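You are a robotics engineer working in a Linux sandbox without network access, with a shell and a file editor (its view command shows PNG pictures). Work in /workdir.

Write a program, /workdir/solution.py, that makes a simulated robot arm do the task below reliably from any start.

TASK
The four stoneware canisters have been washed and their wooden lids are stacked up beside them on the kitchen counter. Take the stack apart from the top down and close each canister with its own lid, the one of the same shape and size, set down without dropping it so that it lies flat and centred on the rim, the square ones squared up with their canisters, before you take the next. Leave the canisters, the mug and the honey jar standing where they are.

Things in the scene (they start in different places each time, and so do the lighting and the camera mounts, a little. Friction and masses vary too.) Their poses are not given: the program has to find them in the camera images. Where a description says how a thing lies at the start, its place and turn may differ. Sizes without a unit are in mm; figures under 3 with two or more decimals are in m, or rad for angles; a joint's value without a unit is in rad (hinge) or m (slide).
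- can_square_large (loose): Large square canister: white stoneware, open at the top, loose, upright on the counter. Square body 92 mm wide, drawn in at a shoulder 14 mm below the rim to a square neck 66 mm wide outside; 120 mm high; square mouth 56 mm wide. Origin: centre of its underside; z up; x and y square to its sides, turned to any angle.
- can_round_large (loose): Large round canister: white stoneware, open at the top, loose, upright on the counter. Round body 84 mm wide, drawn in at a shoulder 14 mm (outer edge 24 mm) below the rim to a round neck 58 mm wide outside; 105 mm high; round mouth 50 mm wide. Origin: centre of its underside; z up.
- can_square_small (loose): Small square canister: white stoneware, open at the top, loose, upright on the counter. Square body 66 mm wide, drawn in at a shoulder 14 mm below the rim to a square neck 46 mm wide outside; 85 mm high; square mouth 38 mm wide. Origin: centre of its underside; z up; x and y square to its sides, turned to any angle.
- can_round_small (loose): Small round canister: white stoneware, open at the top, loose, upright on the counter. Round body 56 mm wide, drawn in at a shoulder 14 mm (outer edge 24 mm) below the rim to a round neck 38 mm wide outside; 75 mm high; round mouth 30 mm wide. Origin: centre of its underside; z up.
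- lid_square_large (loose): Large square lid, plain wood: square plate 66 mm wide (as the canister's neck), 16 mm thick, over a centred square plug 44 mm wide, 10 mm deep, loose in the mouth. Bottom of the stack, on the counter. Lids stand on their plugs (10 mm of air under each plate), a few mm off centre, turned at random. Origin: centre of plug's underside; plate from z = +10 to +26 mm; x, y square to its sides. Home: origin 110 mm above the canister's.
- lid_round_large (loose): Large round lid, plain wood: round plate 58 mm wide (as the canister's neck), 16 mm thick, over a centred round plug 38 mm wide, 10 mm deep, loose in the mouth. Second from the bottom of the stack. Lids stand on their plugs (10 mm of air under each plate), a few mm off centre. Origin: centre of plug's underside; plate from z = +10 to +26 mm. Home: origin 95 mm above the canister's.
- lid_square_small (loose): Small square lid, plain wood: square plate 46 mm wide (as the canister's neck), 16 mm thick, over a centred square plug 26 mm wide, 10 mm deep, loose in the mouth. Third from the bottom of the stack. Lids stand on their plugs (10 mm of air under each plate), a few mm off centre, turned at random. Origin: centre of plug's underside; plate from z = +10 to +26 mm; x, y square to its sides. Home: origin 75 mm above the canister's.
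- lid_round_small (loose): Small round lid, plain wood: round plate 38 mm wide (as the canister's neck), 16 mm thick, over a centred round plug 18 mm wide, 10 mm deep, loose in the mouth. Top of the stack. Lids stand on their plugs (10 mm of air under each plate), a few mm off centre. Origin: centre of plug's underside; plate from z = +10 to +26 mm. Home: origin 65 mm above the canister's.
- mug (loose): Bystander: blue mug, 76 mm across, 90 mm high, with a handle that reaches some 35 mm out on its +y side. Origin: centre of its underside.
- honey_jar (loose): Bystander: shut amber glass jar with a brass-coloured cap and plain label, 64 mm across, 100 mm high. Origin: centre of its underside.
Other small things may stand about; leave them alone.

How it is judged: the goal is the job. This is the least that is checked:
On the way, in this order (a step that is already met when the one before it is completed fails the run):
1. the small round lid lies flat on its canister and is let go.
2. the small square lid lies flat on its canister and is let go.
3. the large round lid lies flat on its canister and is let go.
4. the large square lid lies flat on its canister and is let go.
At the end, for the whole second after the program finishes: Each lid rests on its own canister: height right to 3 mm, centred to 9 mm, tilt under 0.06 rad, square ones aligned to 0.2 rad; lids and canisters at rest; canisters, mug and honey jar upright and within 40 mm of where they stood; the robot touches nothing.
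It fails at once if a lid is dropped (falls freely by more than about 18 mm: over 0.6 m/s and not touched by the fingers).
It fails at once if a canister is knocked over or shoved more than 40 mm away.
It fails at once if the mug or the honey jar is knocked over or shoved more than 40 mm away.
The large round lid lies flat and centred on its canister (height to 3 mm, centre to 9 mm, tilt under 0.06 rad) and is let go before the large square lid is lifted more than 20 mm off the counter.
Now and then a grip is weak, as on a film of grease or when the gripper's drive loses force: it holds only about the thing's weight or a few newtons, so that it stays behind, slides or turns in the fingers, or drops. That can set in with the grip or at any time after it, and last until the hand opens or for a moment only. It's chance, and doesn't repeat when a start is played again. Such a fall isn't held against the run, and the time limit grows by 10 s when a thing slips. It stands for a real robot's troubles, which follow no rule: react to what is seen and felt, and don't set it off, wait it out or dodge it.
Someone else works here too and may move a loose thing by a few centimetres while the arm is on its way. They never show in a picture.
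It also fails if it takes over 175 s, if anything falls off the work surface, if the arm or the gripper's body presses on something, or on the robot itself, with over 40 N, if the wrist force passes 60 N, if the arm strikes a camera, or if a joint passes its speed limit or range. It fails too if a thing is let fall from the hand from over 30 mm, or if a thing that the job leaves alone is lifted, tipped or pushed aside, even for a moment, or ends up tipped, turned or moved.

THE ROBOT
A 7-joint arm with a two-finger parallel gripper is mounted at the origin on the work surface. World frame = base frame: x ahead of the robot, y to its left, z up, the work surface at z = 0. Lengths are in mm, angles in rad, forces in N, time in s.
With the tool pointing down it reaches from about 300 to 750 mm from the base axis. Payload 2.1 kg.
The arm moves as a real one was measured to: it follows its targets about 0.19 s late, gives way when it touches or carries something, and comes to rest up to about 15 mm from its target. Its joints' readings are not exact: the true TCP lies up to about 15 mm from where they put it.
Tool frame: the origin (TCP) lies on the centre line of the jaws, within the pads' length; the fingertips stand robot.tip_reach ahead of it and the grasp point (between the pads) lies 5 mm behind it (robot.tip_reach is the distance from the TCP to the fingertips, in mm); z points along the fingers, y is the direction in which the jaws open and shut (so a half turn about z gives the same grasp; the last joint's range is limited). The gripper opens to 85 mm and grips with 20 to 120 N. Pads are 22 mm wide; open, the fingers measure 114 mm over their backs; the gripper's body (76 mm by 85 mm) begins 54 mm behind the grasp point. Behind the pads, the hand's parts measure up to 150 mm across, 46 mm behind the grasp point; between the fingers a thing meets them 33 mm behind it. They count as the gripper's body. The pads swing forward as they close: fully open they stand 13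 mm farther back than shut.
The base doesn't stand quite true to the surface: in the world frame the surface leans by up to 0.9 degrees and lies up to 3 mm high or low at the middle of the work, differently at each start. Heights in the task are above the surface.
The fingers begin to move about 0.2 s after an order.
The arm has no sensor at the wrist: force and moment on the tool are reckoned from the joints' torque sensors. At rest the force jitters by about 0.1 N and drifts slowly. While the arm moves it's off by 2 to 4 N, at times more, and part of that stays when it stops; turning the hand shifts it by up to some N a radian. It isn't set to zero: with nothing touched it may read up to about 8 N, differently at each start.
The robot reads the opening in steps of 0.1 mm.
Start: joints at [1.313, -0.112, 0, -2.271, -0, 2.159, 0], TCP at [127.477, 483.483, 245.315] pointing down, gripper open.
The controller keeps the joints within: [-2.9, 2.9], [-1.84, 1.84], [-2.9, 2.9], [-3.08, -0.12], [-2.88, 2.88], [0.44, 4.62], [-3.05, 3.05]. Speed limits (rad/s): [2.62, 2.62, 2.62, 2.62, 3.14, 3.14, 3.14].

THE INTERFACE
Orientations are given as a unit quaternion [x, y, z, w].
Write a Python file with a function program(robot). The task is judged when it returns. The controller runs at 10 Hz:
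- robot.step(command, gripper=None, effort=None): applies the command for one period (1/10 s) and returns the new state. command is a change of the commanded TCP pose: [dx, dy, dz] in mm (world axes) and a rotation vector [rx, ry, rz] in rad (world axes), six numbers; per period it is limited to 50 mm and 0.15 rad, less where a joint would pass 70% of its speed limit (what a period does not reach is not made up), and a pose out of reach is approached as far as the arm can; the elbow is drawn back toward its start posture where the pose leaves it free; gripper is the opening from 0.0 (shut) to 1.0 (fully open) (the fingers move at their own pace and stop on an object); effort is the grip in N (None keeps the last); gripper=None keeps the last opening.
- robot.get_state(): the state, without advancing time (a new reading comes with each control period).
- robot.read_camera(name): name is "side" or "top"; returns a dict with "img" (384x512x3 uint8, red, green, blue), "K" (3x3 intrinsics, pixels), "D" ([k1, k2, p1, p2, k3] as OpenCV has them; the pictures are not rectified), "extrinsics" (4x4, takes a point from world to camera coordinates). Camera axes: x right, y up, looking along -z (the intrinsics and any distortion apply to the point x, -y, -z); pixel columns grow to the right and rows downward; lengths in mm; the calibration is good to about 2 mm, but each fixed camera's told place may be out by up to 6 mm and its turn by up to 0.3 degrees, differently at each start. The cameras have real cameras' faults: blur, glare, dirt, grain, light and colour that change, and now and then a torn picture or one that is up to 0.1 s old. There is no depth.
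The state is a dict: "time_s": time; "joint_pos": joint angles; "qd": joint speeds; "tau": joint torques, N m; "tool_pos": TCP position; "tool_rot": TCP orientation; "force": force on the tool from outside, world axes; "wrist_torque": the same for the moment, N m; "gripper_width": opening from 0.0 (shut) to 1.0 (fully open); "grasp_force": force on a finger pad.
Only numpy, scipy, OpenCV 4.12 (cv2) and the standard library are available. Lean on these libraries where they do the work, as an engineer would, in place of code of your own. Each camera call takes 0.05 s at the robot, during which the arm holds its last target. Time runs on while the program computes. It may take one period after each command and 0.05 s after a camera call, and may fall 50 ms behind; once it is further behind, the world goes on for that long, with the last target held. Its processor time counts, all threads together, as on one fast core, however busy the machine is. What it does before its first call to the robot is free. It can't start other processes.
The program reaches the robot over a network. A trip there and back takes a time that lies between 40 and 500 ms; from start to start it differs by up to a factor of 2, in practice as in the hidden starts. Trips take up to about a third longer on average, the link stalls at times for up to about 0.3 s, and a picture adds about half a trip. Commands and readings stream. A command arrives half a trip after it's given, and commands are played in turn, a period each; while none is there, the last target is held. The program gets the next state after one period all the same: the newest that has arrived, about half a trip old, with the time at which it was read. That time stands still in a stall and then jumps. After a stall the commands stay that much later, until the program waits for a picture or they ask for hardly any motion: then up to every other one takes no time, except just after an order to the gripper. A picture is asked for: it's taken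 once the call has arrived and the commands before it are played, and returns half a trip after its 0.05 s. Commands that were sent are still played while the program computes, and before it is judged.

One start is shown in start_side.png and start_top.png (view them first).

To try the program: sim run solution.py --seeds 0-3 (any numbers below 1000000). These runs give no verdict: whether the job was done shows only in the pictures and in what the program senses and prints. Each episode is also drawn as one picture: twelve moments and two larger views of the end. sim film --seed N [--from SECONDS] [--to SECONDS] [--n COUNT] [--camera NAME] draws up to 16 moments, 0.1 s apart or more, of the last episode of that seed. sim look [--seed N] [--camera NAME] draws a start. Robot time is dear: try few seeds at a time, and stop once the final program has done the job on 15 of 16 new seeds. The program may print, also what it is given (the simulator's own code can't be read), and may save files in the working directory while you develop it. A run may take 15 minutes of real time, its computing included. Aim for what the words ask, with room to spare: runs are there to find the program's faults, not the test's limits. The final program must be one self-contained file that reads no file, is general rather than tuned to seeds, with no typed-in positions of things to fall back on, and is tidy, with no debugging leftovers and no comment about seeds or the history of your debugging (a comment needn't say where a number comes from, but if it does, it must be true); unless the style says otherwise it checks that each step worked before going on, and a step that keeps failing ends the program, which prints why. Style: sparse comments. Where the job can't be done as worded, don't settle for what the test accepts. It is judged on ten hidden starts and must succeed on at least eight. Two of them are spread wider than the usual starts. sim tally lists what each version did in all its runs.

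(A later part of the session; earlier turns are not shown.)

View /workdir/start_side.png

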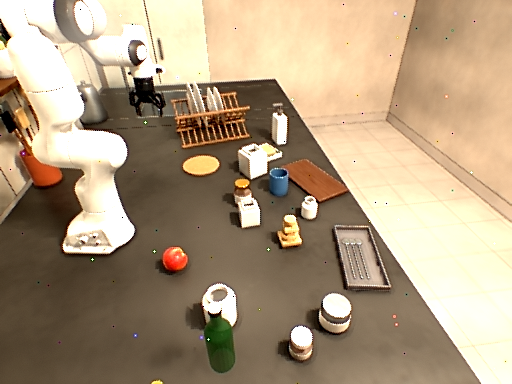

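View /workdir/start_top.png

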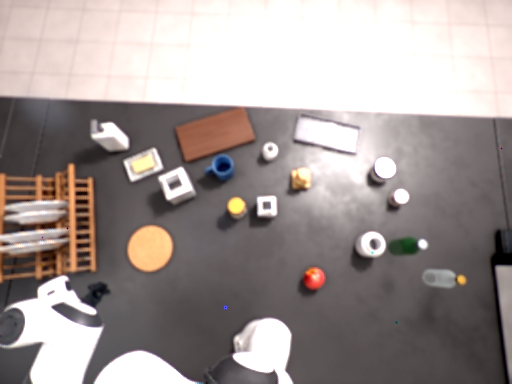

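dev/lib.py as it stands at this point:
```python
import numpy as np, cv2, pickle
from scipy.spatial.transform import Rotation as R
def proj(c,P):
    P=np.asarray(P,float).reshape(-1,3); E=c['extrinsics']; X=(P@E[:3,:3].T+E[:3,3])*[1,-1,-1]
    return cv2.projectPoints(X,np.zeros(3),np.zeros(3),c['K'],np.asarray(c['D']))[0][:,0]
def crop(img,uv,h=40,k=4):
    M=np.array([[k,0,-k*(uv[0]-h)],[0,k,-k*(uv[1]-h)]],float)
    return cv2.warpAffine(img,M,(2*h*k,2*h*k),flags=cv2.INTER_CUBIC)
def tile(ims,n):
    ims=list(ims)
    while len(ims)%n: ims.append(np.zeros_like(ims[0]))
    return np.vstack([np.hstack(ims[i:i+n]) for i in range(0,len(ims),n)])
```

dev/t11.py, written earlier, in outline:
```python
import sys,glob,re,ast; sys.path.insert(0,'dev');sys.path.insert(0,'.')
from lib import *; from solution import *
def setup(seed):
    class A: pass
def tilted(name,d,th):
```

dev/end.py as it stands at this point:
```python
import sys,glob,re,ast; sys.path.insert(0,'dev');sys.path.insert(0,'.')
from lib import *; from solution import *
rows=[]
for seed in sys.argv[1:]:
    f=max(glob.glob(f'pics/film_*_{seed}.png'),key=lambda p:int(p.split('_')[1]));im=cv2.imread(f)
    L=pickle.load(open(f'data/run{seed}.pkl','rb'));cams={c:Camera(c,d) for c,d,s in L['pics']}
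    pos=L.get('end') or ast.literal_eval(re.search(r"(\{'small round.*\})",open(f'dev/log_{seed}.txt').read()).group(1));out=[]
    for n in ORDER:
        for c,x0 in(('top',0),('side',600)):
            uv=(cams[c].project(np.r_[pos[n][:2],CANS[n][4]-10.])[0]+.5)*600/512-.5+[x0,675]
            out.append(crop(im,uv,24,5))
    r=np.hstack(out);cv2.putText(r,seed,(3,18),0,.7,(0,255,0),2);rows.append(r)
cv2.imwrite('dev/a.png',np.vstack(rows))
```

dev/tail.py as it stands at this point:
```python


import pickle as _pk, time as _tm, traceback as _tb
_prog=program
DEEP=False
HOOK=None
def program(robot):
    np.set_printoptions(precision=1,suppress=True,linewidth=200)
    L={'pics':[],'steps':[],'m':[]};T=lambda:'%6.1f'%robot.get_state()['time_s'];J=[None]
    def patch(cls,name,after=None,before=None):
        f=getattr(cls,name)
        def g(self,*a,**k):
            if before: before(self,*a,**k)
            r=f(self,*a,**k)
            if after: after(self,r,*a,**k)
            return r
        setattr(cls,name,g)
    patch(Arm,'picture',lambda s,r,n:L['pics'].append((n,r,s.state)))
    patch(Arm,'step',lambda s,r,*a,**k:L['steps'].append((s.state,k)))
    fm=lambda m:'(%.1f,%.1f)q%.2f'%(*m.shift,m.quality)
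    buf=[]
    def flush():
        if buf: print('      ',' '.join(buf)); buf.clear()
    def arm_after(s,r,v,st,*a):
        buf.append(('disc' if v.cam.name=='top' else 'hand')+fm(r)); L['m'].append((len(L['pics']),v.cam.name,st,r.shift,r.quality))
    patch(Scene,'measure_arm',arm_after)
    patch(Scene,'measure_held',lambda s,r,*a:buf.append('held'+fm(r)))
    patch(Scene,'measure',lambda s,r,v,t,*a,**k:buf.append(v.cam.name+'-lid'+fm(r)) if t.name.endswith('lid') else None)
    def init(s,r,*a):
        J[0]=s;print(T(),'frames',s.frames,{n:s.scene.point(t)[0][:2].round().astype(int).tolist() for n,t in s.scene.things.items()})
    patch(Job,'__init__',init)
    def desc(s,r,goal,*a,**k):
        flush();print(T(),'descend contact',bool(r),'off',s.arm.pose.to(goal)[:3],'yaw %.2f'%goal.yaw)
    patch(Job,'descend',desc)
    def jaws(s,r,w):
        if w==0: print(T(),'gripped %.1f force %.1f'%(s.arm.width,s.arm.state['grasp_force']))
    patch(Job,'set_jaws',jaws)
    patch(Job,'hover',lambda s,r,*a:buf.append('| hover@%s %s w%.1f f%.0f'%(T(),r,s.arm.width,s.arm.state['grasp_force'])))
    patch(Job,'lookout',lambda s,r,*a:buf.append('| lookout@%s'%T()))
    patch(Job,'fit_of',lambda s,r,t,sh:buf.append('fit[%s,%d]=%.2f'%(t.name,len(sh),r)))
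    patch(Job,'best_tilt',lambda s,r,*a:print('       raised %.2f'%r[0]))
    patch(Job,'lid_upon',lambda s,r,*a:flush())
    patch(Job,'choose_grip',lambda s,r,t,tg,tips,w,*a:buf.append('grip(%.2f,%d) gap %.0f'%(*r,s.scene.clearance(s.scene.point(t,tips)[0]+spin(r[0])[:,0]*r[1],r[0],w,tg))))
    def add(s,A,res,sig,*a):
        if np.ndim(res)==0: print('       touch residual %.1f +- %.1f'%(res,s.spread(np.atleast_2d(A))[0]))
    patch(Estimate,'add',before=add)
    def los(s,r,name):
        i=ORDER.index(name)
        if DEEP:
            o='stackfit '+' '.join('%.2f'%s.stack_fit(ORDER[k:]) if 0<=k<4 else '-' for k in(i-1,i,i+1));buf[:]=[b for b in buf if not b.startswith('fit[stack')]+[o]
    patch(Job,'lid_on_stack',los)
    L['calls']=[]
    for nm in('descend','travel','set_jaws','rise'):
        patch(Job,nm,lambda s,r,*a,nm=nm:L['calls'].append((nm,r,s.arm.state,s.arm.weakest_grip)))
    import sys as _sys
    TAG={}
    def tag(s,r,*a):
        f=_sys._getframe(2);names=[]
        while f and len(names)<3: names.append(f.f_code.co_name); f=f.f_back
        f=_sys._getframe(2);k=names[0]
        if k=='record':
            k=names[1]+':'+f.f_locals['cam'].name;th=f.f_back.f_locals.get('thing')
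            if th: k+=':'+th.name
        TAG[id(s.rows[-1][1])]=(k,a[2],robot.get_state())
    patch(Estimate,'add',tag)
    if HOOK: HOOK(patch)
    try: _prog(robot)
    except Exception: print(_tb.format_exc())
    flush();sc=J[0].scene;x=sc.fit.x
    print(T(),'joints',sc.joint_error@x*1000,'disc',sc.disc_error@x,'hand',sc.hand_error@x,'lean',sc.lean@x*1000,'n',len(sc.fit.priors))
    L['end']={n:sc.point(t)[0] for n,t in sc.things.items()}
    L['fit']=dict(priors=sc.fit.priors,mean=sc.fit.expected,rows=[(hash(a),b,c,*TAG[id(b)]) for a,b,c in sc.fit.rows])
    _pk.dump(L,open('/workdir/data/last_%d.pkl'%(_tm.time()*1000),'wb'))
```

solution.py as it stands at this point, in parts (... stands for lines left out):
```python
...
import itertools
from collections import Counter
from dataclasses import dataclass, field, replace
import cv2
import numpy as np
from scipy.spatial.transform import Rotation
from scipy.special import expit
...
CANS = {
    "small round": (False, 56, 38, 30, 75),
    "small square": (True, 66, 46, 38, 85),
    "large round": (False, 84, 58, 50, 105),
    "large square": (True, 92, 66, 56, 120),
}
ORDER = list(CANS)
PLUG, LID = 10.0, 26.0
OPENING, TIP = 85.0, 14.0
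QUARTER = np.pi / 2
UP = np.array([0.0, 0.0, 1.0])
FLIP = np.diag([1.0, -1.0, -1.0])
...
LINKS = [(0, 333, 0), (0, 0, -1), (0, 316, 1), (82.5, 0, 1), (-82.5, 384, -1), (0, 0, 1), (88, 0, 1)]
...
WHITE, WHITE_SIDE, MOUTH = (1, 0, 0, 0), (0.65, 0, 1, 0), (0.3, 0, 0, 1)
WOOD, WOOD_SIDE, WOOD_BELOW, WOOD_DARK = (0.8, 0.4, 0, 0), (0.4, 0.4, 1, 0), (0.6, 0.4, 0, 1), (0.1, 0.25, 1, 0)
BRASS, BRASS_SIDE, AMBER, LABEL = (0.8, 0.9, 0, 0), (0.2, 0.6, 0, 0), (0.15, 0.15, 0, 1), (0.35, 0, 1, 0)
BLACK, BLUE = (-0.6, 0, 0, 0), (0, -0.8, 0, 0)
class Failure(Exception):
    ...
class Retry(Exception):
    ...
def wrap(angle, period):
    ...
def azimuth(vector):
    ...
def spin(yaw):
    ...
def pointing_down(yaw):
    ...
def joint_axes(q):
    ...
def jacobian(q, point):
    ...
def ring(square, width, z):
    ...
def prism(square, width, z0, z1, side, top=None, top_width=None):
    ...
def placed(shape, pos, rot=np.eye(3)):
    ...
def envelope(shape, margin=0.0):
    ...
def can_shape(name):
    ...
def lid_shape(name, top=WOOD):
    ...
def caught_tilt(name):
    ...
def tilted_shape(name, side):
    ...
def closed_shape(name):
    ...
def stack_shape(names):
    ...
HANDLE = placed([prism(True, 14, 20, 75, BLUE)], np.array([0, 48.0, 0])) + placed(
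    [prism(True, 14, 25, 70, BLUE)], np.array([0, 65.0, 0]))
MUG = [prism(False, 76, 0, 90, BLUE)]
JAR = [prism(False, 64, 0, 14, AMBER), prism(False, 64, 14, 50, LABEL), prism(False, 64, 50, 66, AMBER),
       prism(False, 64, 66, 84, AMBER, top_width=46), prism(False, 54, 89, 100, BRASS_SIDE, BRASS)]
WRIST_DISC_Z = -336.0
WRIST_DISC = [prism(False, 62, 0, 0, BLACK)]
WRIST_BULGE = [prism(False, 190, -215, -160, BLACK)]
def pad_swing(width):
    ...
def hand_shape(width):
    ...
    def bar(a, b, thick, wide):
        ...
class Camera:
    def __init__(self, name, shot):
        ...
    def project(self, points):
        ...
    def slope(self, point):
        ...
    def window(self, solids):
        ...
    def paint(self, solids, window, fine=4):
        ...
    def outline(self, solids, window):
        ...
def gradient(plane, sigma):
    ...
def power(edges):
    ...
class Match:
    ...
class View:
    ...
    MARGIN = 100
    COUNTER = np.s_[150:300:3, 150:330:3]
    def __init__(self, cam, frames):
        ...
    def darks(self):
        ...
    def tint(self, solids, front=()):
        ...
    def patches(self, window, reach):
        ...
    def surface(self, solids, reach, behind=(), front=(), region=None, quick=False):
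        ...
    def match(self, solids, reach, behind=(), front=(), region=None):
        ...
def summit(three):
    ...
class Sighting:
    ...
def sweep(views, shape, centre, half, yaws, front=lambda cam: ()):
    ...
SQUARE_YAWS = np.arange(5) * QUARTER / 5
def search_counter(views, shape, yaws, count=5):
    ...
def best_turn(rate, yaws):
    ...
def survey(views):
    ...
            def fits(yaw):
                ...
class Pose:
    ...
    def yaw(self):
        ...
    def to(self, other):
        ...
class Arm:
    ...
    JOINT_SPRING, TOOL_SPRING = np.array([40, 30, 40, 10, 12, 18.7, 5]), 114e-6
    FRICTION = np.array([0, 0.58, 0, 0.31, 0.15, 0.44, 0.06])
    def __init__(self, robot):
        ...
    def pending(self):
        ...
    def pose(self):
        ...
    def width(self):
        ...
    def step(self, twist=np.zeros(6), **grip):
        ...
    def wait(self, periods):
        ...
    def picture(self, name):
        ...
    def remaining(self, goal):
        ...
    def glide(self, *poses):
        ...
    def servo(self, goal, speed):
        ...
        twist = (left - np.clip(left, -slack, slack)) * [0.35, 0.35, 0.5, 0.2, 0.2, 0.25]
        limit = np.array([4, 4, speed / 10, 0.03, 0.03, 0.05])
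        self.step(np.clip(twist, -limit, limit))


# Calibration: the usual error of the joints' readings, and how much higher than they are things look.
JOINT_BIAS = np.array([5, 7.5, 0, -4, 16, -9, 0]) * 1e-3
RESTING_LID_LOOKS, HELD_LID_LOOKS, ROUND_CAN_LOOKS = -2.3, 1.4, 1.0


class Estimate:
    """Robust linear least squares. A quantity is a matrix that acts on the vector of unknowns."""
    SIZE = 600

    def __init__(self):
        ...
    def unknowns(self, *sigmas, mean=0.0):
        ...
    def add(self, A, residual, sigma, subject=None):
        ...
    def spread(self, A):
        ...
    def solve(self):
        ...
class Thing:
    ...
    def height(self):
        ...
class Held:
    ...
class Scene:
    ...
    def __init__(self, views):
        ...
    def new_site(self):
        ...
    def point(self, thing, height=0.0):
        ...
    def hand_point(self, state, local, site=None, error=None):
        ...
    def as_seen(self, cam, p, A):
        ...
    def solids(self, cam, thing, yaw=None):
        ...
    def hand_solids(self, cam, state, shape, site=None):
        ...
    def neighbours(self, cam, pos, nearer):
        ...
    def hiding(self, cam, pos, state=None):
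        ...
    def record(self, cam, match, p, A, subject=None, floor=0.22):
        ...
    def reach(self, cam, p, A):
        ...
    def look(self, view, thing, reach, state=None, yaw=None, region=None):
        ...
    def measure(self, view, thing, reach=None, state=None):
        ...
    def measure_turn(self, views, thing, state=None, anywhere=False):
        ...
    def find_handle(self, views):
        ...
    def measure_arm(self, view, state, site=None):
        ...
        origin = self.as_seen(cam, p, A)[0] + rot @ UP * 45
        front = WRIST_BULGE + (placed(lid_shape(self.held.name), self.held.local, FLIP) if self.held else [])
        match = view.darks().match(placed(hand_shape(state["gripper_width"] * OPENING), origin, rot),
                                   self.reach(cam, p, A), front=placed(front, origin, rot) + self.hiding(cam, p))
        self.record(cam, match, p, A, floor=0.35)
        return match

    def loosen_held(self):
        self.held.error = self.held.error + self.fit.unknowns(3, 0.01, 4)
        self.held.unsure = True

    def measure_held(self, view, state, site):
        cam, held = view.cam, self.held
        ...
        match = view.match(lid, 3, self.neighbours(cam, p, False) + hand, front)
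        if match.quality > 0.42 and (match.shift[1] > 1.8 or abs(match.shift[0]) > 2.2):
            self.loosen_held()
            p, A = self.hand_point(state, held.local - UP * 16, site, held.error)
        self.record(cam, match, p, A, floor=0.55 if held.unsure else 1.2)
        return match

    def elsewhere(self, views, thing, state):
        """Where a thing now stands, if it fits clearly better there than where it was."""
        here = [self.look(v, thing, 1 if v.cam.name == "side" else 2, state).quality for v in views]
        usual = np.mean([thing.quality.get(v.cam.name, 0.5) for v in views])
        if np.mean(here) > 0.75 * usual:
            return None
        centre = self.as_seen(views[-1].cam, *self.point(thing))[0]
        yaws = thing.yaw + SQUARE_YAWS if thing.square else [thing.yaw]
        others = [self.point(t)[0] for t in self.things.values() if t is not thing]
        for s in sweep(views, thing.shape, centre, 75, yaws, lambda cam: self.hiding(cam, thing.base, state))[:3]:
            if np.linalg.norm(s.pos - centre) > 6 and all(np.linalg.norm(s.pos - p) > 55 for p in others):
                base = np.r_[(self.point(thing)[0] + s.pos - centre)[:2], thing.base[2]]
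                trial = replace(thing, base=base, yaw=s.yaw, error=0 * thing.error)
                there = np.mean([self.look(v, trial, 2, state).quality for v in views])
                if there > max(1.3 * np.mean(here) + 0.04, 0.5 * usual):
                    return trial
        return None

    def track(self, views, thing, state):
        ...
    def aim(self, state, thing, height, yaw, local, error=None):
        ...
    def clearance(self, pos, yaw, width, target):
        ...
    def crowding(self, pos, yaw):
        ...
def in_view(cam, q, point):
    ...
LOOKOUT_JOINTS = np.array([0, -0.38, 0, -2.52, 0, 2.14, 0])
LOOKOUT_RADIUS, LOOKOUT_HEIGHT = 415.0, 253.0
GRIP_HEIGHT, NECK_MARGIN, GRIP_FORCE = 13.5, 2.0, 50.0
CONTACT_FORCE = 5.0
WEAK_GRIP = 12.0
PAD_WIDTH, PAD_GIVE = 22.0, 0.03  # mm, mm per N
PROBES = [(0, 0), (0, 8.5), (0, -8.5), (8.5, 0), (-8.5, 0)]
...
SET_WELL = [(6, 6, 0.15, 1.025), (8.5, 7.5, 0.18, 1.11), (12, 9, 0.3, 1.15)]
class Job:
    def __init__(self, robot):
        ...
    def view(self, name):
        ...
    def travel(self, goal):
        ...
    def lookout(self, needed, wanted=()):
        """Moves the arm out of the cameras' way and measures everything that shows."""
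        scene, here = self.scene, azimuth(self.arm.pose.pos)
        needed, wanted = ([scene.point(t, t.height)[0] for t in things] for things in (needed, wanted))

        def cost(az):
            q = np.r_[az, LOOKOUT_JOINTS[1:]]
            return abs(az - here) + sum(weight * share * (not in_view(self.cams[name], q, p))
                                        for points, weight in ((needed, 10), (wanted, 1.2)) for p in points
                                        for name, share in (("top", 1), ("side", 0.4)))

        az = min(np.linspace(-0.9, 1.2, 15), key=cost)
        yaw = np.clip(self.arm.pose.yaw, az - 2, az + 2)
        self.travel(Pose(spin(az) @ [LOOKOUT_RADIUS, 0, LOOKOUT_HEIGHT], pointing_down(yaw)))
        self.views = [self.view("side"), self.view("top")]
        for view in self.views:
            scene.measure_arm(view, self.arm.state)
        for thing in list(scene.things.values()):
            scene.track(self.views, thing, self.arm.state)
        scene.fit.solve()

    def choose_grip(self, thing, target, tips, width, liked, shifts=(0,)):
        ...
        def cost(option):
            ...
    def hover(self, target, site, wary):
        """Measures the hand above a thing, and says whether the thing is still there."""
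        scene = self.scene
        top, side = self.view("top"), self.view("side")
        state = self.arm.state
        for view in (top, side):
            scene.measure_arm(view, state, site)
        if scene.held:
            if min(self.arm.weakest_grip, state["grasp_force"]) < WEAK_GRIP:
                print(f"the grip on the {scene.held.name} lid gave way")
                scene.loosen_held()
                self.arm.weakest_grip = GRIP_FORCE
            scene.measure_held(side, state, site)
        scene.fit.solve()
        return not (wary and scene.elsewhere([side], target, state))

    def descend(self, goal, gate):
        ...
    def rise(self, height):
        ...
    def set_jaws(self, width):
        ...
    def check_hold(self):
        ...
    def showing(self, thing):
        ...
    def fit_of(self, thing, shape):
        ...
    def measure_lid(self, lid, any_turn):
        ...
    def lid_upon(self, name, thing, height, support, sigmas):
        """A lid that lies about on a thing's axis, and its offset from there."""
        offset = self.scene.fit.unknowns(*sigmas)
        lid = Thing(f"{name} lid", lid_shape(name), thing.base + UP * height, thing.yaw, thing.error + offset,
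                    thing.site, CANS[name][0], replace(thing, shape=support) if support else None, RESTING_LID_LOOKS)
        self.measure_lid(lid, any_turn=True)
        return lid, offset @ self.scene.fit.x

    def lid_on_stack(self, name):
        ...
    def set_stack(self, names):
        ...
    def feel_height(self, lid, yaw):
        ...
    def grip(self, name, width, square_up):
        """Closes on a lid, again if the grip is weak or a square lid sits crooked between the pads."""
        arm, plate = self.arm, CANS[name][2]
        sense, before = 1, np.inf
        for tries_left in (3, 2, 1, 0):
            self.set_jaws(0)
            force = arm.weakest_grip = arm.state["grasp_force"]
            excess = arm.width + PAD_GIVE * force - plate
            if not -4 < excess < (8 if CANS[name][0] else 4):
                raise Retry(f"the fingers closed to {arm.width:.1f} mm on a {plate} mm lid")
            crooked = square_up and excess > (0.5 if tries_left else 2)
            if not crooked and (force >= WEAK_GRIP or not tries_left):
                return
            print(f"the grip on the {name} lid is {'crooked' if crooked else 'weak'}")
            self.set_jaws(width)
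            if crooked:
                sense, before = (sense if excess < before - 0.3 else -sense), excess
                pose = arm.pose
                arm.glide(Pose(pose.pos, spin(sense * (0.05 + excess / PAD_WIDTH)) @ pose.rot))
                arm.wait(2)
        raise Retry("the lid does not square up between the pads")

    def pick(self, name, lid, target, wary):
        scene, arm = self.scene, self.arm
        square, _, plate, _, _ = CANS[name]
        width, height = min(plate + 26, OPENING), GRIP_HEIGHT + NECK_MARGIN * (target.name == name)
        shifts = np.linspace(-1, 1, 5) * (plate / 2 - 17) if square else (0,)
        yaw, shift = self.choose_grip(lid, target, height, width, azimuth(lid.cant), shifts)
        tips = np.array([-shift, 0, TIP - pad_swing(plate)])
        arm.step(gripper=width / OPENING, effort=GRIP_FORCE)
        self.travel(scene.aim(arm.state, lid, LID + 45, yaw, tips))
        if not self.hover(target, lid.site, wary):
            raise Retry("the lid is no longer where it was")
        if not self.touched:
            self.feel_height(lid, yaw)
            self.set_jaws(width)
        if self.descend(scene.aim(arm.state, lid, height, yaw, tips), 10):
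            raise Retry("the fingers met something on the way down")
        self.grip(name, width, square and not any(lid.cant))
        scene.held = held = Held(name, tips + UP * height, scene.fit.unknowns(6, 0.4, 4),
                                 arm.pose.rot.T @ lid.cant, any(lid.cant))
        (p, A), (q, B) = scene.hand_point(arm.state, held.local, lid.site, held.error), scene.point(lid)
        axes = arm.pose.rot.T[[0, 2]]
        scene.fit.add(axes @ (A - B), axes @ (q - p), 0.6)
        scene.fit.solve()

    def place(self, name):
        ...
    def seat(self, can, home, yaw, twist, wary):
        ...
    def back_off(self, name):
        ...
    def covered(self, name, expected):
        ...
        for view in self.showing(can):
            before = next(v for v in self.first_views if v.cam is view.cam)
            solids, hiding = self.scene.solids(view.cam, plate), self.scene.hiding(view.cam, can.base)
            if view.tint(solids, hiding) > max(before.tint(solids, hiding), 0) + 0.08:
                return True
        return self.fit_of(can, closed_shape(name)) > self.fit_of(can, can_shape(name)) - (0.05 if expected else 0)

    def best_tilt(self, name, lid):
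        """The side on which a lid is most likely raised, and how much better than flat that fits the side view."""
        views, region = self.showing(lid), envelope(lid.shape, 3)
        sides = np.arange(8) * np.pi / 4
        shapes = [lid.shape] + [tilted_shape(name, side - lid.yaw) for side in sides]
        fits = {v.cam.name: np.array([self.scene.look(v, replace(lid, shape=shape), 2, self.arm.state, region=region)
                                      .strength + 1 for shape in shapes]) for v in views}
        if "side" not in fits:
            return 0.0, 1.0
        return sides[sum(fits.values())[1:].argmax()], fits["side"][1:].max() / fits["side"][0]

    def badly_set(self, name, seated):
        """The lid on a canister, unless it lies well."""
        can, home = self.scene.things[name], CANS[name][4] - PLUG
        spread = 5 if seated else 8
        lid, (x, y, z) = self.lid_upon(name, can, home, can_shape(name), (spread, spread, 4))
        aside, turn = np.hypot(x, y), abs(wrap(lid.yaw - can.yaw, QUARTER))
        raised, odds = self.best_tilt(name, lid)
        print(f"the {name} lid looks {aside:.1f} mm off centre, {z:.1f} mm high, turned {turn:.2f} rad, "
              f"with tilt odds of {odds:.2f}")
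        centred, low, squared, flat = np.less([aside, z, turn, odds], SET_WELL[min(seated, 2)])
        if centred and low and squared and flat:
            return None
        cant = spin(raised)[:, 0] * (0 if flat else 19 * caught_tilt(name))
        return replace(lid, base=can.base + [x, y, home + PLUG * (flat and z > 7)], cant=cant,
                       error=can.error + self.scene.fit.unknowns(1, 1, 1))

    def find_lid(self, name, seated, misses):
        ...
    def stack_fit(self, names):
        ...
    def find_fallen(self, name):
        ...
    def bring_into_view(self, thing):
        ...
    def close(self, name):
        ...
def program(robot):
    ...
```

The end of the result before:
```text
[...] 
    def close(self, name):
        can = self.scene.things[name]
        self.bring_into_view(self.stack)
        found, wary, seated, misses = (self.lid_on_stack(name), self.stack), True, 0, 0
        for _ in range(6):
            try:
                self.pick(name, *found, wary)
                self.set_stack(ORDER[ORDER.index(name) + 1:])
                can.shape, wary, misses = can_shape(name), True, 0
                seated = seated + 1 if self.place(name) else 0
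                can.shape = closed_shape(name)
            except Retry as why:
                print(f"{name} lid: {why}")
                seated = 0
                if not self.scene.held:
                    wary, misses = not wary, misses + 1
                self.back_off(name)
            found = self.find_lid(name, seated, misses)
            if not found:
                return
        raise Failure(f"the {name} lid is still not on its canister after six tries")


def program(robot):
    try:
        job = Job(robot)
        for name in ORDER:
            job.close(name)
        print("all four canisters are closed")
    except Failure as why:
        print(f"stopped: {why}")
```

```bash
cd /workdir && cat > dev/end2.py <<'E'
import sys,glob,re; sys.path.insert(0,'dev');sys.path.insert(0,'.')
from lib import *; from solution import *
L=pickle.load(open('data/run20.pkl','rb'));cams={c:Camera(c,d) for c,d,s in L['pics']};rows=[]
for seed in sys.argv[1:]:
    f=max(glob.glob(f'pics/film_*_{seed}.png'),key=lambda p:int(p.split('_')[1]));im=cv2.imread(f);txt=open(f'dev/val_{seed}.txt').read();out=[]
    for n in ORDER:
        p=[float(v) for v in re.search(n+r' at \((-?\d+), (-?\d+)\)',txt).groups()]
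        for c,x0 in(('top',0),('side',600)):
            out.append(crop(im,(cams[c].project(np.r_[p,CANS[n][4]-10.])[0]+.5)*600/512-.5+[x0,675],30,4))
    r=np.hstack(out);cv2.putText(r,seed,(3,18),0,.7,(0,255,0),2);rows.append(r)
cv2.imwrite('dev/a.png',np.vstack(rows))
E
cat > dev/val.sh <<'E'
#!/bin/bash
cd /workdir; for s in "$@"; do sim run solution.py --seeds $s | grep -v '^1 run' | sed 's/peaks (forces.*limit)/peaks/' | tee dev/val_$s.txt; done; python3 dev/end2.py "$@"; sim tally | tail -1
E
chmod +x dev/val.sh; dev/val.sh 100 101 102 103
```

View /workdir/dev/a.png

```text
seed 100: ran (93.52 s, 3.77 s of it while the program computed)
  peaks: {'wrist_N': 10.45, 'joint_speed': 0.55}
  printed:
    found small round at (432, -54), small square at (610, 289), large round at (664, -176), large square at (569, -349), stack at (563, 173), mug at (476, 310), jar at (637, -6)
    the small round lid looks 0.2 mm off centre, 2.6 mm high, turned 0.00 rad, with tilt odds of 0.93
    the grip on the small square lid is crooked
    the small square lid looks 3.7 mm off centre, 1.9 mm high, turned 0.01 rad, with tilt odds of 0.86
    the grip on the large round lid gave way
    the large round lid looks 1.3 mm off centre, 4.2 mm high, turned 0.00 rad, with tilt odds of 0.91
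    the large square lid looks 0.7 mm off centre, 3.0 mm high, turned 0.02 rad, with tilt odds of 0.88
    all four canisters are closed
seed 100 drawn, picture: /workdir/pics/film_56_100.png
seed 101: ran (84.16 s, 4.27 s of it while the program computed)
  peaks: {'wrist_N': 12.32, 'joint_speed': 0.46}
  printed:
    found small round at (643, 33), small square at (441, -146), large round at (587, -173), large square at (473, -355), stack at (432, 6), mug at (482, 319), jar at (628, 179)
    the small round lid looks 1.0 mm off centre, 0.4 mm high, turned 0.00 rad, with tilt odds of 1.01
    the small square lid looks 0.4 mm off centre, -1.9 mm high, turned 0.10 rad, with tilt odds of 0.96
    the large round lid looks 0.5 mm off centre, 2.3 mm high, turned 0.00 rad, with tilt odds of 0.93
    the large square lid looks 0.5 mm off centre, -1.7 mm high, turned 0.00 rad, with tilt odds of 1.03
    all four canisters are closed
seed 101 drawn, picture: /workdir/pics/film_57_101.png
seed 102: ran (105.66 s, 4.11 s of it while the program computed)
  peaks: {'wrist_N': 11.54, 'joint_speed': 0.49}
  printed:
    found small round at (643, -36), small square at (575, -274), large round at (387, -408), large square at (521, 322), stack at (435, -230), mug at (441, 74), jar at (628, 215)
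    the small round lid looks 0.3 mm off centre, -1.1 mm high, turned 0.00 rad, with tilt odds of 1.03
    the small square lid looks 0.8 mm off centre, 0.0 mm high, turned 0.03 rad, with tilt odds of 0.89
    the large round lid has not found its canister; looking again
    the large round lid looks 0.8 mm off centre, -0.7 mm high, turned 0.00 rad, with tilt odds of 0.92
    the large square lid looks 2.3 mm off centre, 0.1 mm high, turned 0.04 rad, with tilt odds of 0.93
    all four canisters are closed
seed 102 drawn, picture: /workdir/pics/film_58_102.png
seed 103: stopped at 175.01 s: out of time (175.01 s, 5.23 s of it while the program computed)
  peaks: {'wrist_N': 9.5, 'joint_speed': 0.61}
  printed:
    found small round at (479, 122), small square at (503, 322), large round at (569, 71), large square at (676, -236), stack at (458, -319), mug at (646, 226), jar at (444, -101)
    the small round lid looks 1.4 mm off centre, -0.7 mm high, turned 0.00 rad, with tilt odds of 0.96
    the small square lid looks 0.8 mm off centre, -0.3 mm high, turned 0.35 rad, with tilt odds of 1.08
    the grip on the small square lid is crooked
    the small square lid looks 0.8 mm off centre, -0.3 mm high, turned 0.35 rad, with tilt odds of 1.08
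    the grip on the small square lid is crooked
    the small square lid looks 1.0 mm off centre, -0.7 mm high, turned 0.33 rad, with tilt odds of 1.07
    the small square lid looks 0.3 mm off centre, -1.5 mm high, turned 0.36 rad, with tilt odds of 1.02
    the small square lid looks 4.0 mm off centre, -0.6 mm high, turned 0.14 rad, with tilt odds of 1.03
    the large round lid looks 3.1 mm off centre, -0.2 mm high, turned 0.00 rad, with tilt odds of 1.03
seed 103 drawn, picture: /workdir/pics/film_59_103.png
version 18, solution.py as it stands: 4 runs, on seeds 100-103; peak wrist force 12 N, highest fall 3 mm, largest shift of a thing to be left alone 2 mm
```

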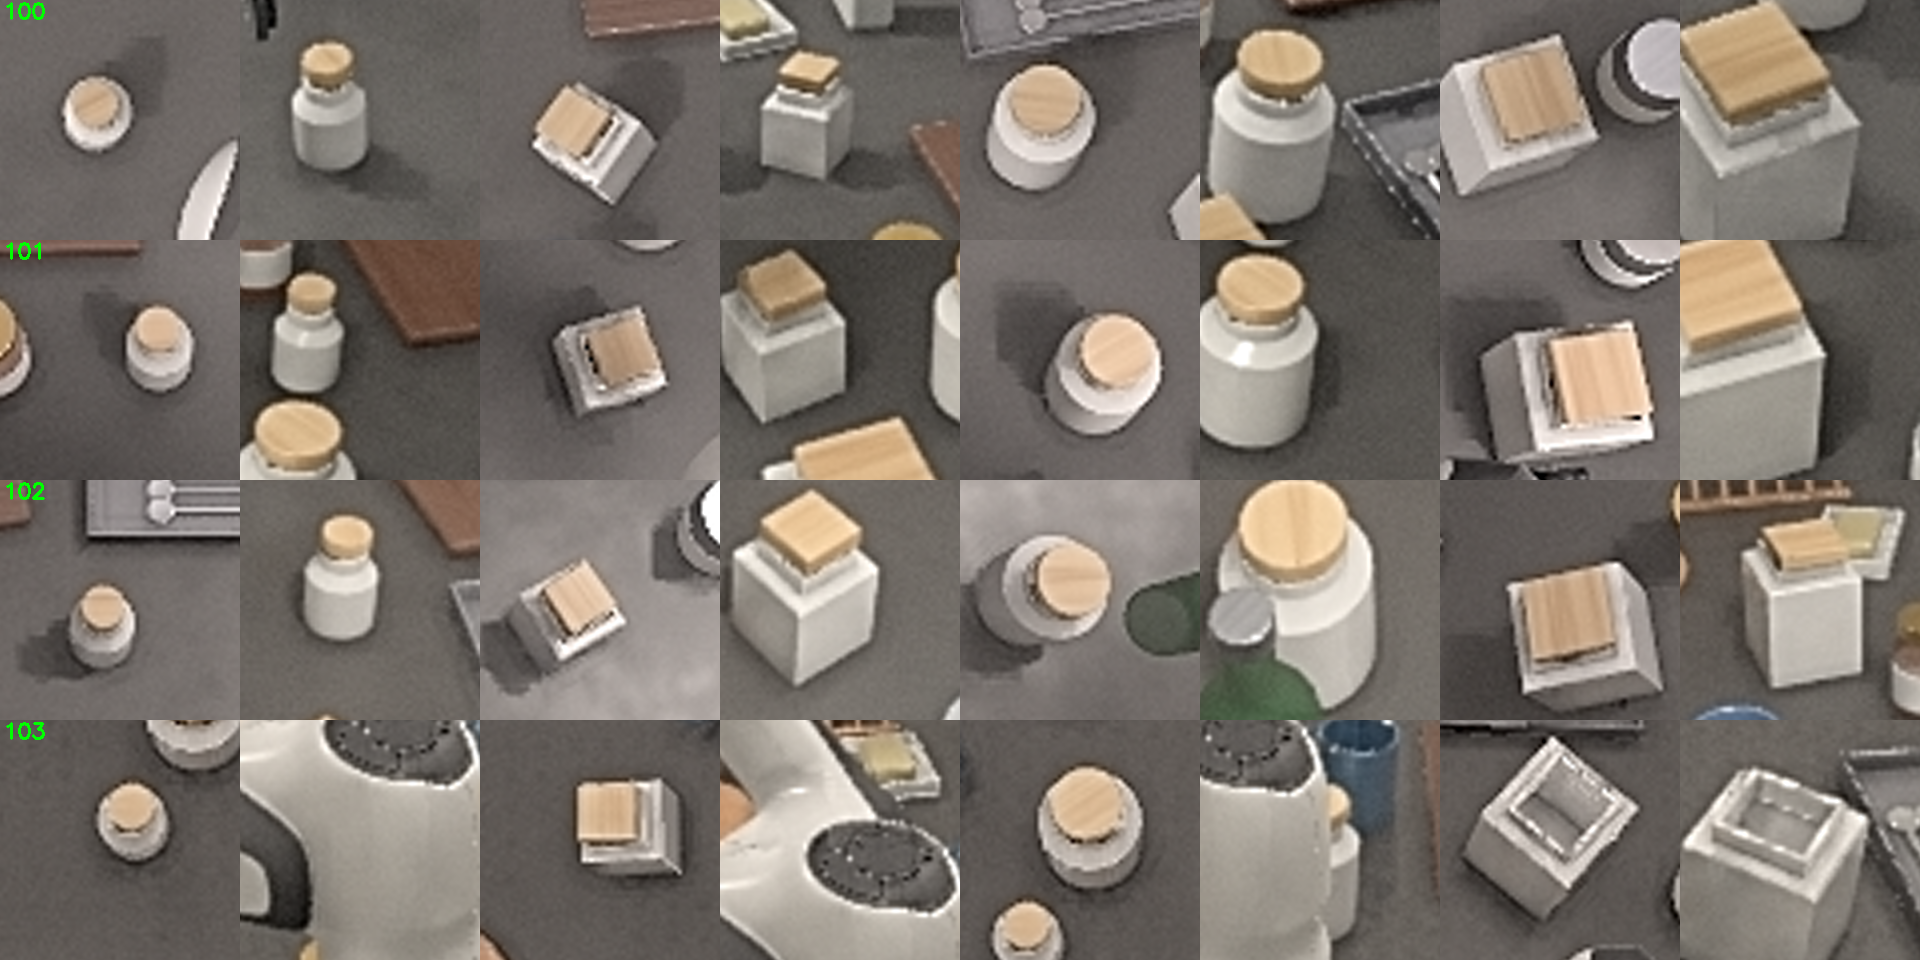

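```bash
cd /workdir && (cat solution.py dev/tail.py; cat <<'E'
def _h(patch):
    def stop(s,r,name,*a):
        print('can yaw %.2f'%s.scene.things[name].yaw, r and r.yaw)
        if name=='small square': raise Failure('enough')
    patch(Job,'badly_set',stop)
HOOK=_h
E
) > dev/injected.py; sim run dev/injected.py --seeds 103; mv data/last_* data/run103.pkl; python3 - <<'E'
import pickle,numpy as np,sys;sys.path.insert(0,'dev');sys.path.insert(0,'.')
from lib import *;from solution import *
L=pickle.load(open('data/run103.pkl','rb'))
cams={c:Camera(c,d) for c,d,s in L['pics']};p=L['end']['small square']+[0,0,70]
rows=[]
for c in('side','top'):
    P=[d['img'] for cc,d,s in L['pics'] if cc==c]
    rows.append(np.hstack([crop(i[...,::-1],cams[c].project(p)[0],22,9) for i in(P[0],P[-1])]))
cv2.imwrite('dev/a.png',np.vstack(rows))
E
```

View /workdir/dev/a.png

```text
seed 103: ran (63.55 s, 3.3 s of it while the program computed)
  peaks (forces smoothed over 0.04 s; joint_speed as a share of its limit): {'wrist_N': 9.01, 'joint_speed': 0.62}
  printed:
    found small round at (479, 122), small square at (503, 322), large round at (569, 71), large square at (676, -236), stack at (458, -319), mug at (646, 226), jar at (444, -101)
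       5.9 frames {'side': 2, 'top': 1} {'small round': [474, 123], 'small square': [498, 322], 'large round': [566, 70], 'large square': [672, -238], 'stack': [453, -321], 'mug': [640, 223], 'jar': [441, -98]}
           side-lid(0.3,-0.9)q0.51 top-lid(-1.5,-0.5)q0.53
           grip(-0.00,0) gap 100 disc(-3.8,2.2)q0.54 hand(-1.9,-2.3)q0.71 | hover@  11.3 True w63.9 f0
      14.7 descend contact True off [-0.3  0.8 -8.8] yaw 0.00
           touch residual 1.5 +- 2.0
      18.7 descend contact False off [-0.7 -1.  -1.1] yaw 0.00
      19.8 gripped 35.7 force 49.8
           grip(-1.31,0) gap 25 disc(-0.0,-0.8)q0.50 hand(0.3,-0.7)q0.62 held(0.4,-1.1)q0.59 | hover@  24.4 True w35.7 f50
      28.1 descend contact True off [-1.1  0.5 -6.9] yaw -1.30
           touch residual 1.1 +- 1.5
           hand(0.2,-0.3)q0.66 disc(-1.7,-0.2)q0.46 | lookout@  33.6 fit[small round,4]=0.74 fit[small round,4]=0.69 side-lid(0.5,0.0)q0.69 top-lid(-0.2,-0.1)q1.06
           raised 0.00
    the small round lid looks 1.4 mm off centre, -0.8 mm high, turned 0.00 rad, with tilt odds of 0.96
    can yaw 0.00 None
           side-lid(-0.1,-0.3)q0.47 top-lid(-0.6,0.5)q0.64
           grip(-1.14,0) gap 100 disc(-0.3,0.0)q0.51 hand(-0.1,-0.5)q0.59 | hover@  38.4 True w72.0 f0
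      41.6 descend contact False off [ 0.   0.3 -0.6] yaw -1.13
      42.9 gripped 45.5 force 7.8
    the grip on the small square lid is weak
      45.0 gripped 45.7 force 4.7
    the grip on the small square lid is weak
      47.0 gripped 44.5 force 52.3
           grip(-1.51,0) gap 57 disc(0.5,-0.6)q0.50 hand(0.2,0.3)q0.59 held(-0.1,2.6)q0.44 | hover@  52.1 True w44.5 f52
      56.4 descend contact False off [-0.1 -0.2 -1.2] yaw -1.51
           hand(0.3,-0.4)q0.65 disc(-0.2,-0.0)q0.44 | lookout@  61.9 fit[small square,3]=0.68 fit[small square,3]=0.62 side-lid(-0.2,0.1)q0.55 top-lid(-0.1,-0.1)q0.71
           raised 0.79
    the small square lid looks 0.6 mm off centre, -0.5 mm high, turned 0.30 rad, with tilt odds of 1.06
    can yaw 0.06 1.3308660620298716
    stopped: enough
      62.1 joints [ 4.9  6.2  0.9 -3.5 15.6 -8.9  0. ] disc [-1.8 -0.1 -0.1] hand [-0.1 -0.  -3.9] lean [5.7 2.4] n 94
seed 103 drawn, picture: /workdir/pics/film_60_103.png
1 run
```

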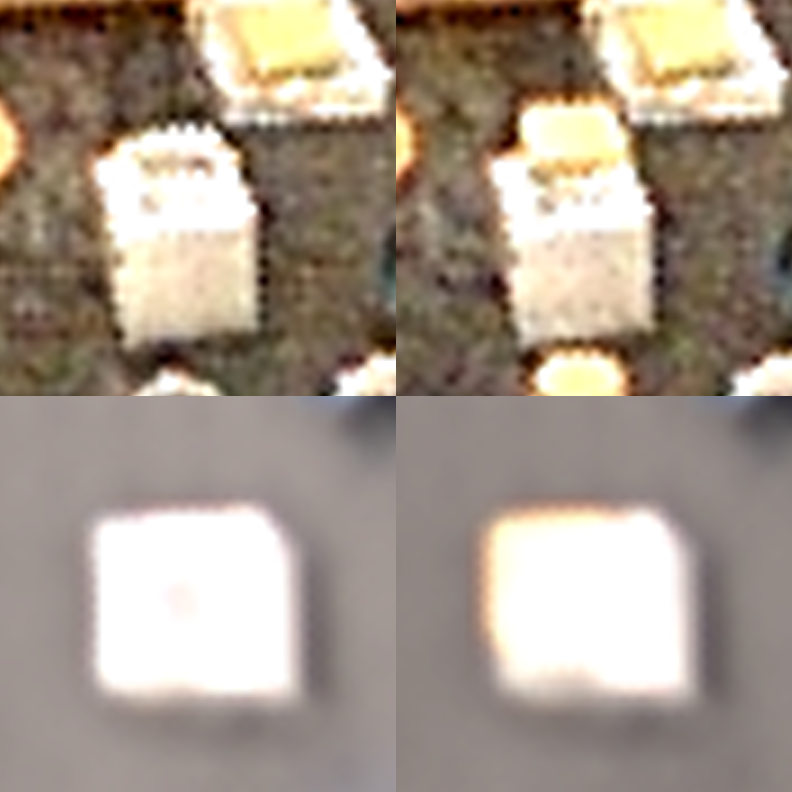

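```bash
cd /workdir && cat > dev/t12.py <<'E'
import sys; sys.path.insert(0,'dev');sys.path.insert(0,'.')
from t11 import *
for seed in ('103','15','20','22','0','7','26','12','19','13','6','11','9'):
    job,looks=setup(seed);sc=job.scene;job.set_stack([])
    for n in ORDER: sc.things[n].shape=closed_shape(n)
    for i,n in ((1,ORDER[1]),(3,ORDER[3])):
        if seed=='103' and i==3: continue
        can=sc.things[n]
        for views,st in looks[::-1][:4-i]:
            job.views,job.arm.state=views,st
            if len(job.showing(can))==2: break
        else: continue
        for v in views: sc.measure(v,can,2,st)
        lid,off=job.lid_upon(n,can,CANS[n][4]-PLUG,can_shape(n),(5,5,4))
        ys=np.arange(-4,5)*.1;o=''
        for v in views:
            S=np.array([sc.look(v,lid,2,st,can.yaw+y,envelope(lid.shape)).strength for y in ys]);o+=str((100*S/S[4]).round().astype(int))+'%4.0f '%S[4]
        print('%3s %d %5.2f'%(seed,i,wrap(lid.yaw-can.yaw,QUARTER)),o)
E
python3 dev/t12.py
```

```text
103 1 -0.31 [100 104 103 103 100  95  89  84  80] 144 [104 104 103 100 100 100 102 103 103] 235 
 15 1  0.10 [ 79  84  89  96 100 100  96  92  87] 158 [ 98  99 100 100 100 100 101 101 100] 372 
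 20 1 -0.01 [ 84  90  95  99 100  99  97  93  89] 284 [ 97  98  99 100 100 100  98  96  95] 397 
 20 3  0.00 [ 68  79  90  99 100  98  89  78  66] 371 [ 77  84  91  97 100  98  93  86  79] 499 
 22 1  0.06 [ 51  60  71  85 100 100  88  73  61] 287 [ 96  98  98  98 100 101 102 103 102] 230 
 22 3 -0.03 [ 52  61  74  93 100  85  67  56  50] 461 [ 90  96 100 102 100  99  95  91  84] 473 
  0 1  0.03 [ 74  83  91  97 100  98  94  87  80] 272 [ 93  95  98  99 100 100  98  96  93] 370 
  7 1 -0.07 [ 82  90  96  98 100  97  90  82  73] 208 [ 99 101 101 102 100 102 100 100  98] 366 
  7 3 -0.03 [ 86  89  94  97 100  97  90  89  87]  93 [ 95  97  98  99 100 100  99  98  98] 261 
 26 1  0.06 [ 58  66  78  92 100  99  91  81  68] 323 [101 101 100 102 100 102 104 107 107] 267 
 26 3 -0.01 [ 64  69  81  93 100  93  81  68  63] 451 [ 88  92  95  99 100  97  93  90  87] 415 
 12 1 -0.10 [ 79  88  99 104 100  91  81  75  72] 445 [107 108 107 103 100  98  93  89  86]  80 
 12 3 -0.01 [ 53  63  78  94 100  93  81  67  55] 462 [ 86  90  97 100 100  99  96  91  84] 363 
 19 1 -0.01 [ 54  66  81  95 100  94  79  66  55] 345 [ 94  98 100 101 100  99  99  97  94] 339 
 19 3 -0.01 [ 89  93  97 100 100  98  93  89  81] 206 [ 84  89  94  99 100  98  94  89  85] 629 
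 13 1  0.15 [ 59  64  73  86 100 108 107  99  86] 291 [ 98  99  99 100 100 100 101 100 100] 369 
 13 3 -0.02 [ 73  82  91  98 100  96  87  77  70] 296 [ 89  93  96  99 100  99  96  91  86] 501 
  6 1  0.02 [ 83  90  95  99 100  99  95  89  85] 230 [ 97  98  99 100 100 101 101 101 100] 309 
  6 3 -0.04 [ 84  92  98 101 100  96  89  82  76] 221 [ 90  95  97  99 100 100 100  98  93] 364 
 11 1 -0.06 [ 82  88  96 101 100  97  89  80  73] 285 [ 96  98  99 101 100  98  97  96  94] 233 
 11 3  0.00 [ 44  55  71  91 100  93  77  59  46] 392 [ 97  98  99 100 100 100 100  99  98] 329 
  9 1 -0.03 [ 66  78  91  98 100  93  81  69  59] 358 [ 95  96  97  99 100  99  97  95  94] 164 
  9 3  0.00 [ 63  72  83  95 100 100  94  85  75] 185 [ 94  97 100 102 100  96  94  90  87] 147
```

```bash
cd /workdir && cat > dev/p25.py <<'E'
s=open('solution.py').read()
def rep(a,b):
    global s
    assert s.count(a)==1,(s.count(a),a); s=s.replace(a,b)
def between(a,b,new):
    global s
    i=s.index(a);j=s.index(b,i);s=s[:i]+new+s[j:]
between('    def loosen_held','    def elsewhere','')
between('''        if scene.held:
            if min(self.arm.weakest''','''        scene.fit.solve()
        return not (wary''','')
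rep("RESTING_LID_LOOKS, HELD_LID_LOOKS, ROUND_CAN_LOOKS = -2.3, 1.4, 1.0","LID_LOOKS, ROUND_CAN_LOOKS = -2.3, 1.0")
s=s.replace("RESTING_LID_LOOKS","LID_LOOKS")
rep('''                self.set_jaws(width)
                scene.held = None
                return not held.unsure''','''                if held.unsure:
                    print(f"the {name} lid may have shifted in the fingers")
                self.set_jaws(width)
                scene.held = None
                return not held.unsure''')
between('''    def best_tilt(self''','''    def badly_set''','''    def rival_fits(self, lid, rivals):
        """For each camera that shows a lid, how well other poses of it fit, all judged over the same region."""
        region = envelope(lid.shape, 3)
        return {v.cam.name: np.array([self.scene.look(v, r, 2, self.arm.state, region=region).strength + 1 for r in rivals])
                for v in self.showing(lid)}

    def clear_turn(self, lid, can):
        """How far a lid is turned on its canister, or 0 if it fits the pictures about as well squared up."""
        fits = self.rival_fits(lid, [lid, replace(lid, yaw=can.yaw)])
        clear = any(turned > 1.1 * squared for turned, squared in fits.values())
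        return wrap(lid.yaw - can.yaw, QUARTER) if clear else 0.0

    def best_tilt(self, name, lid):
        """The side on which a lid is most likely raised, and how much better than flat that fits the side view."""
        sides = np.arange(8) * np.pi / 4
        fits = self.rival_fits(lid, [lid] + [replace(lid, shape=tilted_shape(name, side - lid.yaw)) for side in sides])
        if "side" not in fits:
            return 0.0, 1.0
        return sides[sum(fits.values())[1:].argmax()], fits["side"][1:].max() / fits["side"][0]

''')
rep('''        return {v.cam.name: np.array([self.scene.look(v, r, 2, self.arm.state, region=region).strength + 1 for r in rivals])
''','''        return {v.cam.name: np.array([self.scene.look(v, r, 2, state, region=region).strength + 1 for r in rivals])
''')
rep('''        region = envelope(lid.shape, 3)
''','''        region, state = envelope(lid.shape, 3), self.arm.state
''')
rep('''        aside, turn = np.hypot(x, y), abs(wrap(lid.yaw - can.yaw, QUARTER))
''','''        aside, turn = np.hypot(x, y), self.clear_turn(lid, can)
        lid.yaw = can.yaw + turn
''')
rep("np.less([aside, z, turn, odds]","np.less([aside, z, abs(turn), odds]")
open('solution.py','w').write(s)
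t=open('dev/tail.py').read().replace("    patch(Scene,'measure_held',lambda s,r,*a:buf.append('held'+fm(r)))\n","");open('dev/tail.py','w').write(t)
E
python3 dev/p25.py; cat > dev/t13.py <<'E'
import sys; sys.path.insert(0,'dev');sys.path.insert(0,'.')
from t11 import *
import io,contextlib
for seed in ('103','15','20','22','0','7','26','12','19','13','6','11','9'):
    job,looks=setup(seed);sc=job.scene;job.set_stack([]);o=''
    for n in ORDER: sc.things[n].shape=closed_shape(n)
    for i,n in enumerate(ORDER):
        if seed=='103' and i>1: continue
        can=sc.things[n]
        for views,st in looks[::-1][:4-i]:
            job.views,job.arm.state=views,st
            if len(job.showing(can))==2: break
        else: o+=' '*30+'|';continue
        for v in views: sc.measure(v,can,2,st)
        b=io.StringIO()
        with contextlib.redirect_stdout(b): job.badly_set(n,1)
        y=can.yaw;x=''
        if can.square:
            for d in(.25,-.25):
                lid,_=job.lid_upon(n,can,CANS[n][4]-PLUG,can_shape(n),(5,5,4));x+=' %.2f'%job.clear_turn(lid,replace(can,yaw=y+d))
        o+=' '.join('%5s'%v for v in re.findall(r'-?\d+\.\d+',b.getvalue()))+x+' |'
    print('%3s'%seed,o)
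E
python3 dev/t13.py; awk 'length>120{print FILENAME": "FNR}' solution.py; sed -n '/def hover/,/def descend/p' solution.py
```

```text
103   1.2  -0.9  0.00  0.96 |  0.3  -0.3  0.00  1.08 -0.55 0.00 |
 15   2.8   0.2  0.00  1.02 |  1.1   1.4  0.00  0.93 0.00 0.29 |  0.6   0.9  0.00  1.02 |                              |
 20   0.1   0.3  0.00  0.97 |  0.5  -1.1  0.00  0.94 0.00 0.00 |  2.9  -0.6  0.00  0.94 |  3.0   0.0  0.00  0.88 -0.26 0.24 |
 22   0.4   1.0  0.00  0.87 |  2.5   4.2  0.00  0.85 -0.19 0.30 |  0.8   2.6  0.00  1.34 |  1.3   2.4  0.00  0.89 -0.28 0.21 |
  0   0.5   0.7  0.00  0.87 |  1.4  -0.7  0.00  0.87 0.00 0.27 |  2.0   2.4  0.00  0.91 |                              |
  7   1.0   1.7  0.00  0.98 |  0.6  -0.0  0.00  0.89 -0.31 0.15 |  1.2   1.3  0.00  0.93 |  2.3   0.2  0.00  1.02 -0.24 0.22 |
 26   0.4  -1.0  0.00  1.00 |  1.4   2.2  0.00  1.00 -0.19 0.30 |  1.6  -0.6  0.00  1.00 |  2.0   1.9  0.00  0.96 -0.26 0.24 |
 12   0.6  -2.1  0.00  0.98 |  2.0  -2.0  0.00  0.94 -0.35 0.00 |  3.1  -0.2  0.00  0.99 |  3.1  -0.4  0.00  0.90 -0.26 0.24 |
 19   0.5  -2.8  0.00  0.96 |  1.9  -1.6  0.00  0.91 -0.26 0.24 |  1.3  -0.3  0.00  1.01 |  1.6  -0.9  0.00  1.06 0.00 0.00 |
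 13   0.6   2.4  0.00  0.86 |  0.9   1.4  0.00  0.84 0.00 0.40 |  0.4   3.0  0.00  0.89 |  1.7   0.3  0.00  0.90 -0.27 0.24 |
  6   0.7   2.4  0.00  1.08 |  1.0   0.1  0.00  0.88 0.00 0.00 |  2.4   1.3  0.00  0.91 |  1.5  -0.6  0.00  0.96 -0.29 0.00 |
 11   0.4  -0.1  0.00  1.01 |  1.1   0.2  0.00  0.98 -0.30 0.00 |  4.6  -1.9  0.00  0.99 |  4.1   3.3  0.00  0.87 -0.24 0.26 |
  9   3.1  -0.6  0.00  0.92 |  2.5   1.2  0.00  0.87 -0.28 0.21 |  2.8   4.1  0.00  0.89 |  5.2   4.4  0.00  0.96 0.00 0.24 |
    def hover(self, target, site, wary):
        """Measures the hand above a thing, and says whether the thing is still there."""
        scene = self.scene
        top, side = self.view("top"), self.view("side")
        state = self.arm.state
        for view in (top, side):
            scene.measure_arm(view, state, site)
        scene.fit.solve()
        return not (wary and scene.elsewhere([side], target, state))

    def descend(self, goal, gate):
```

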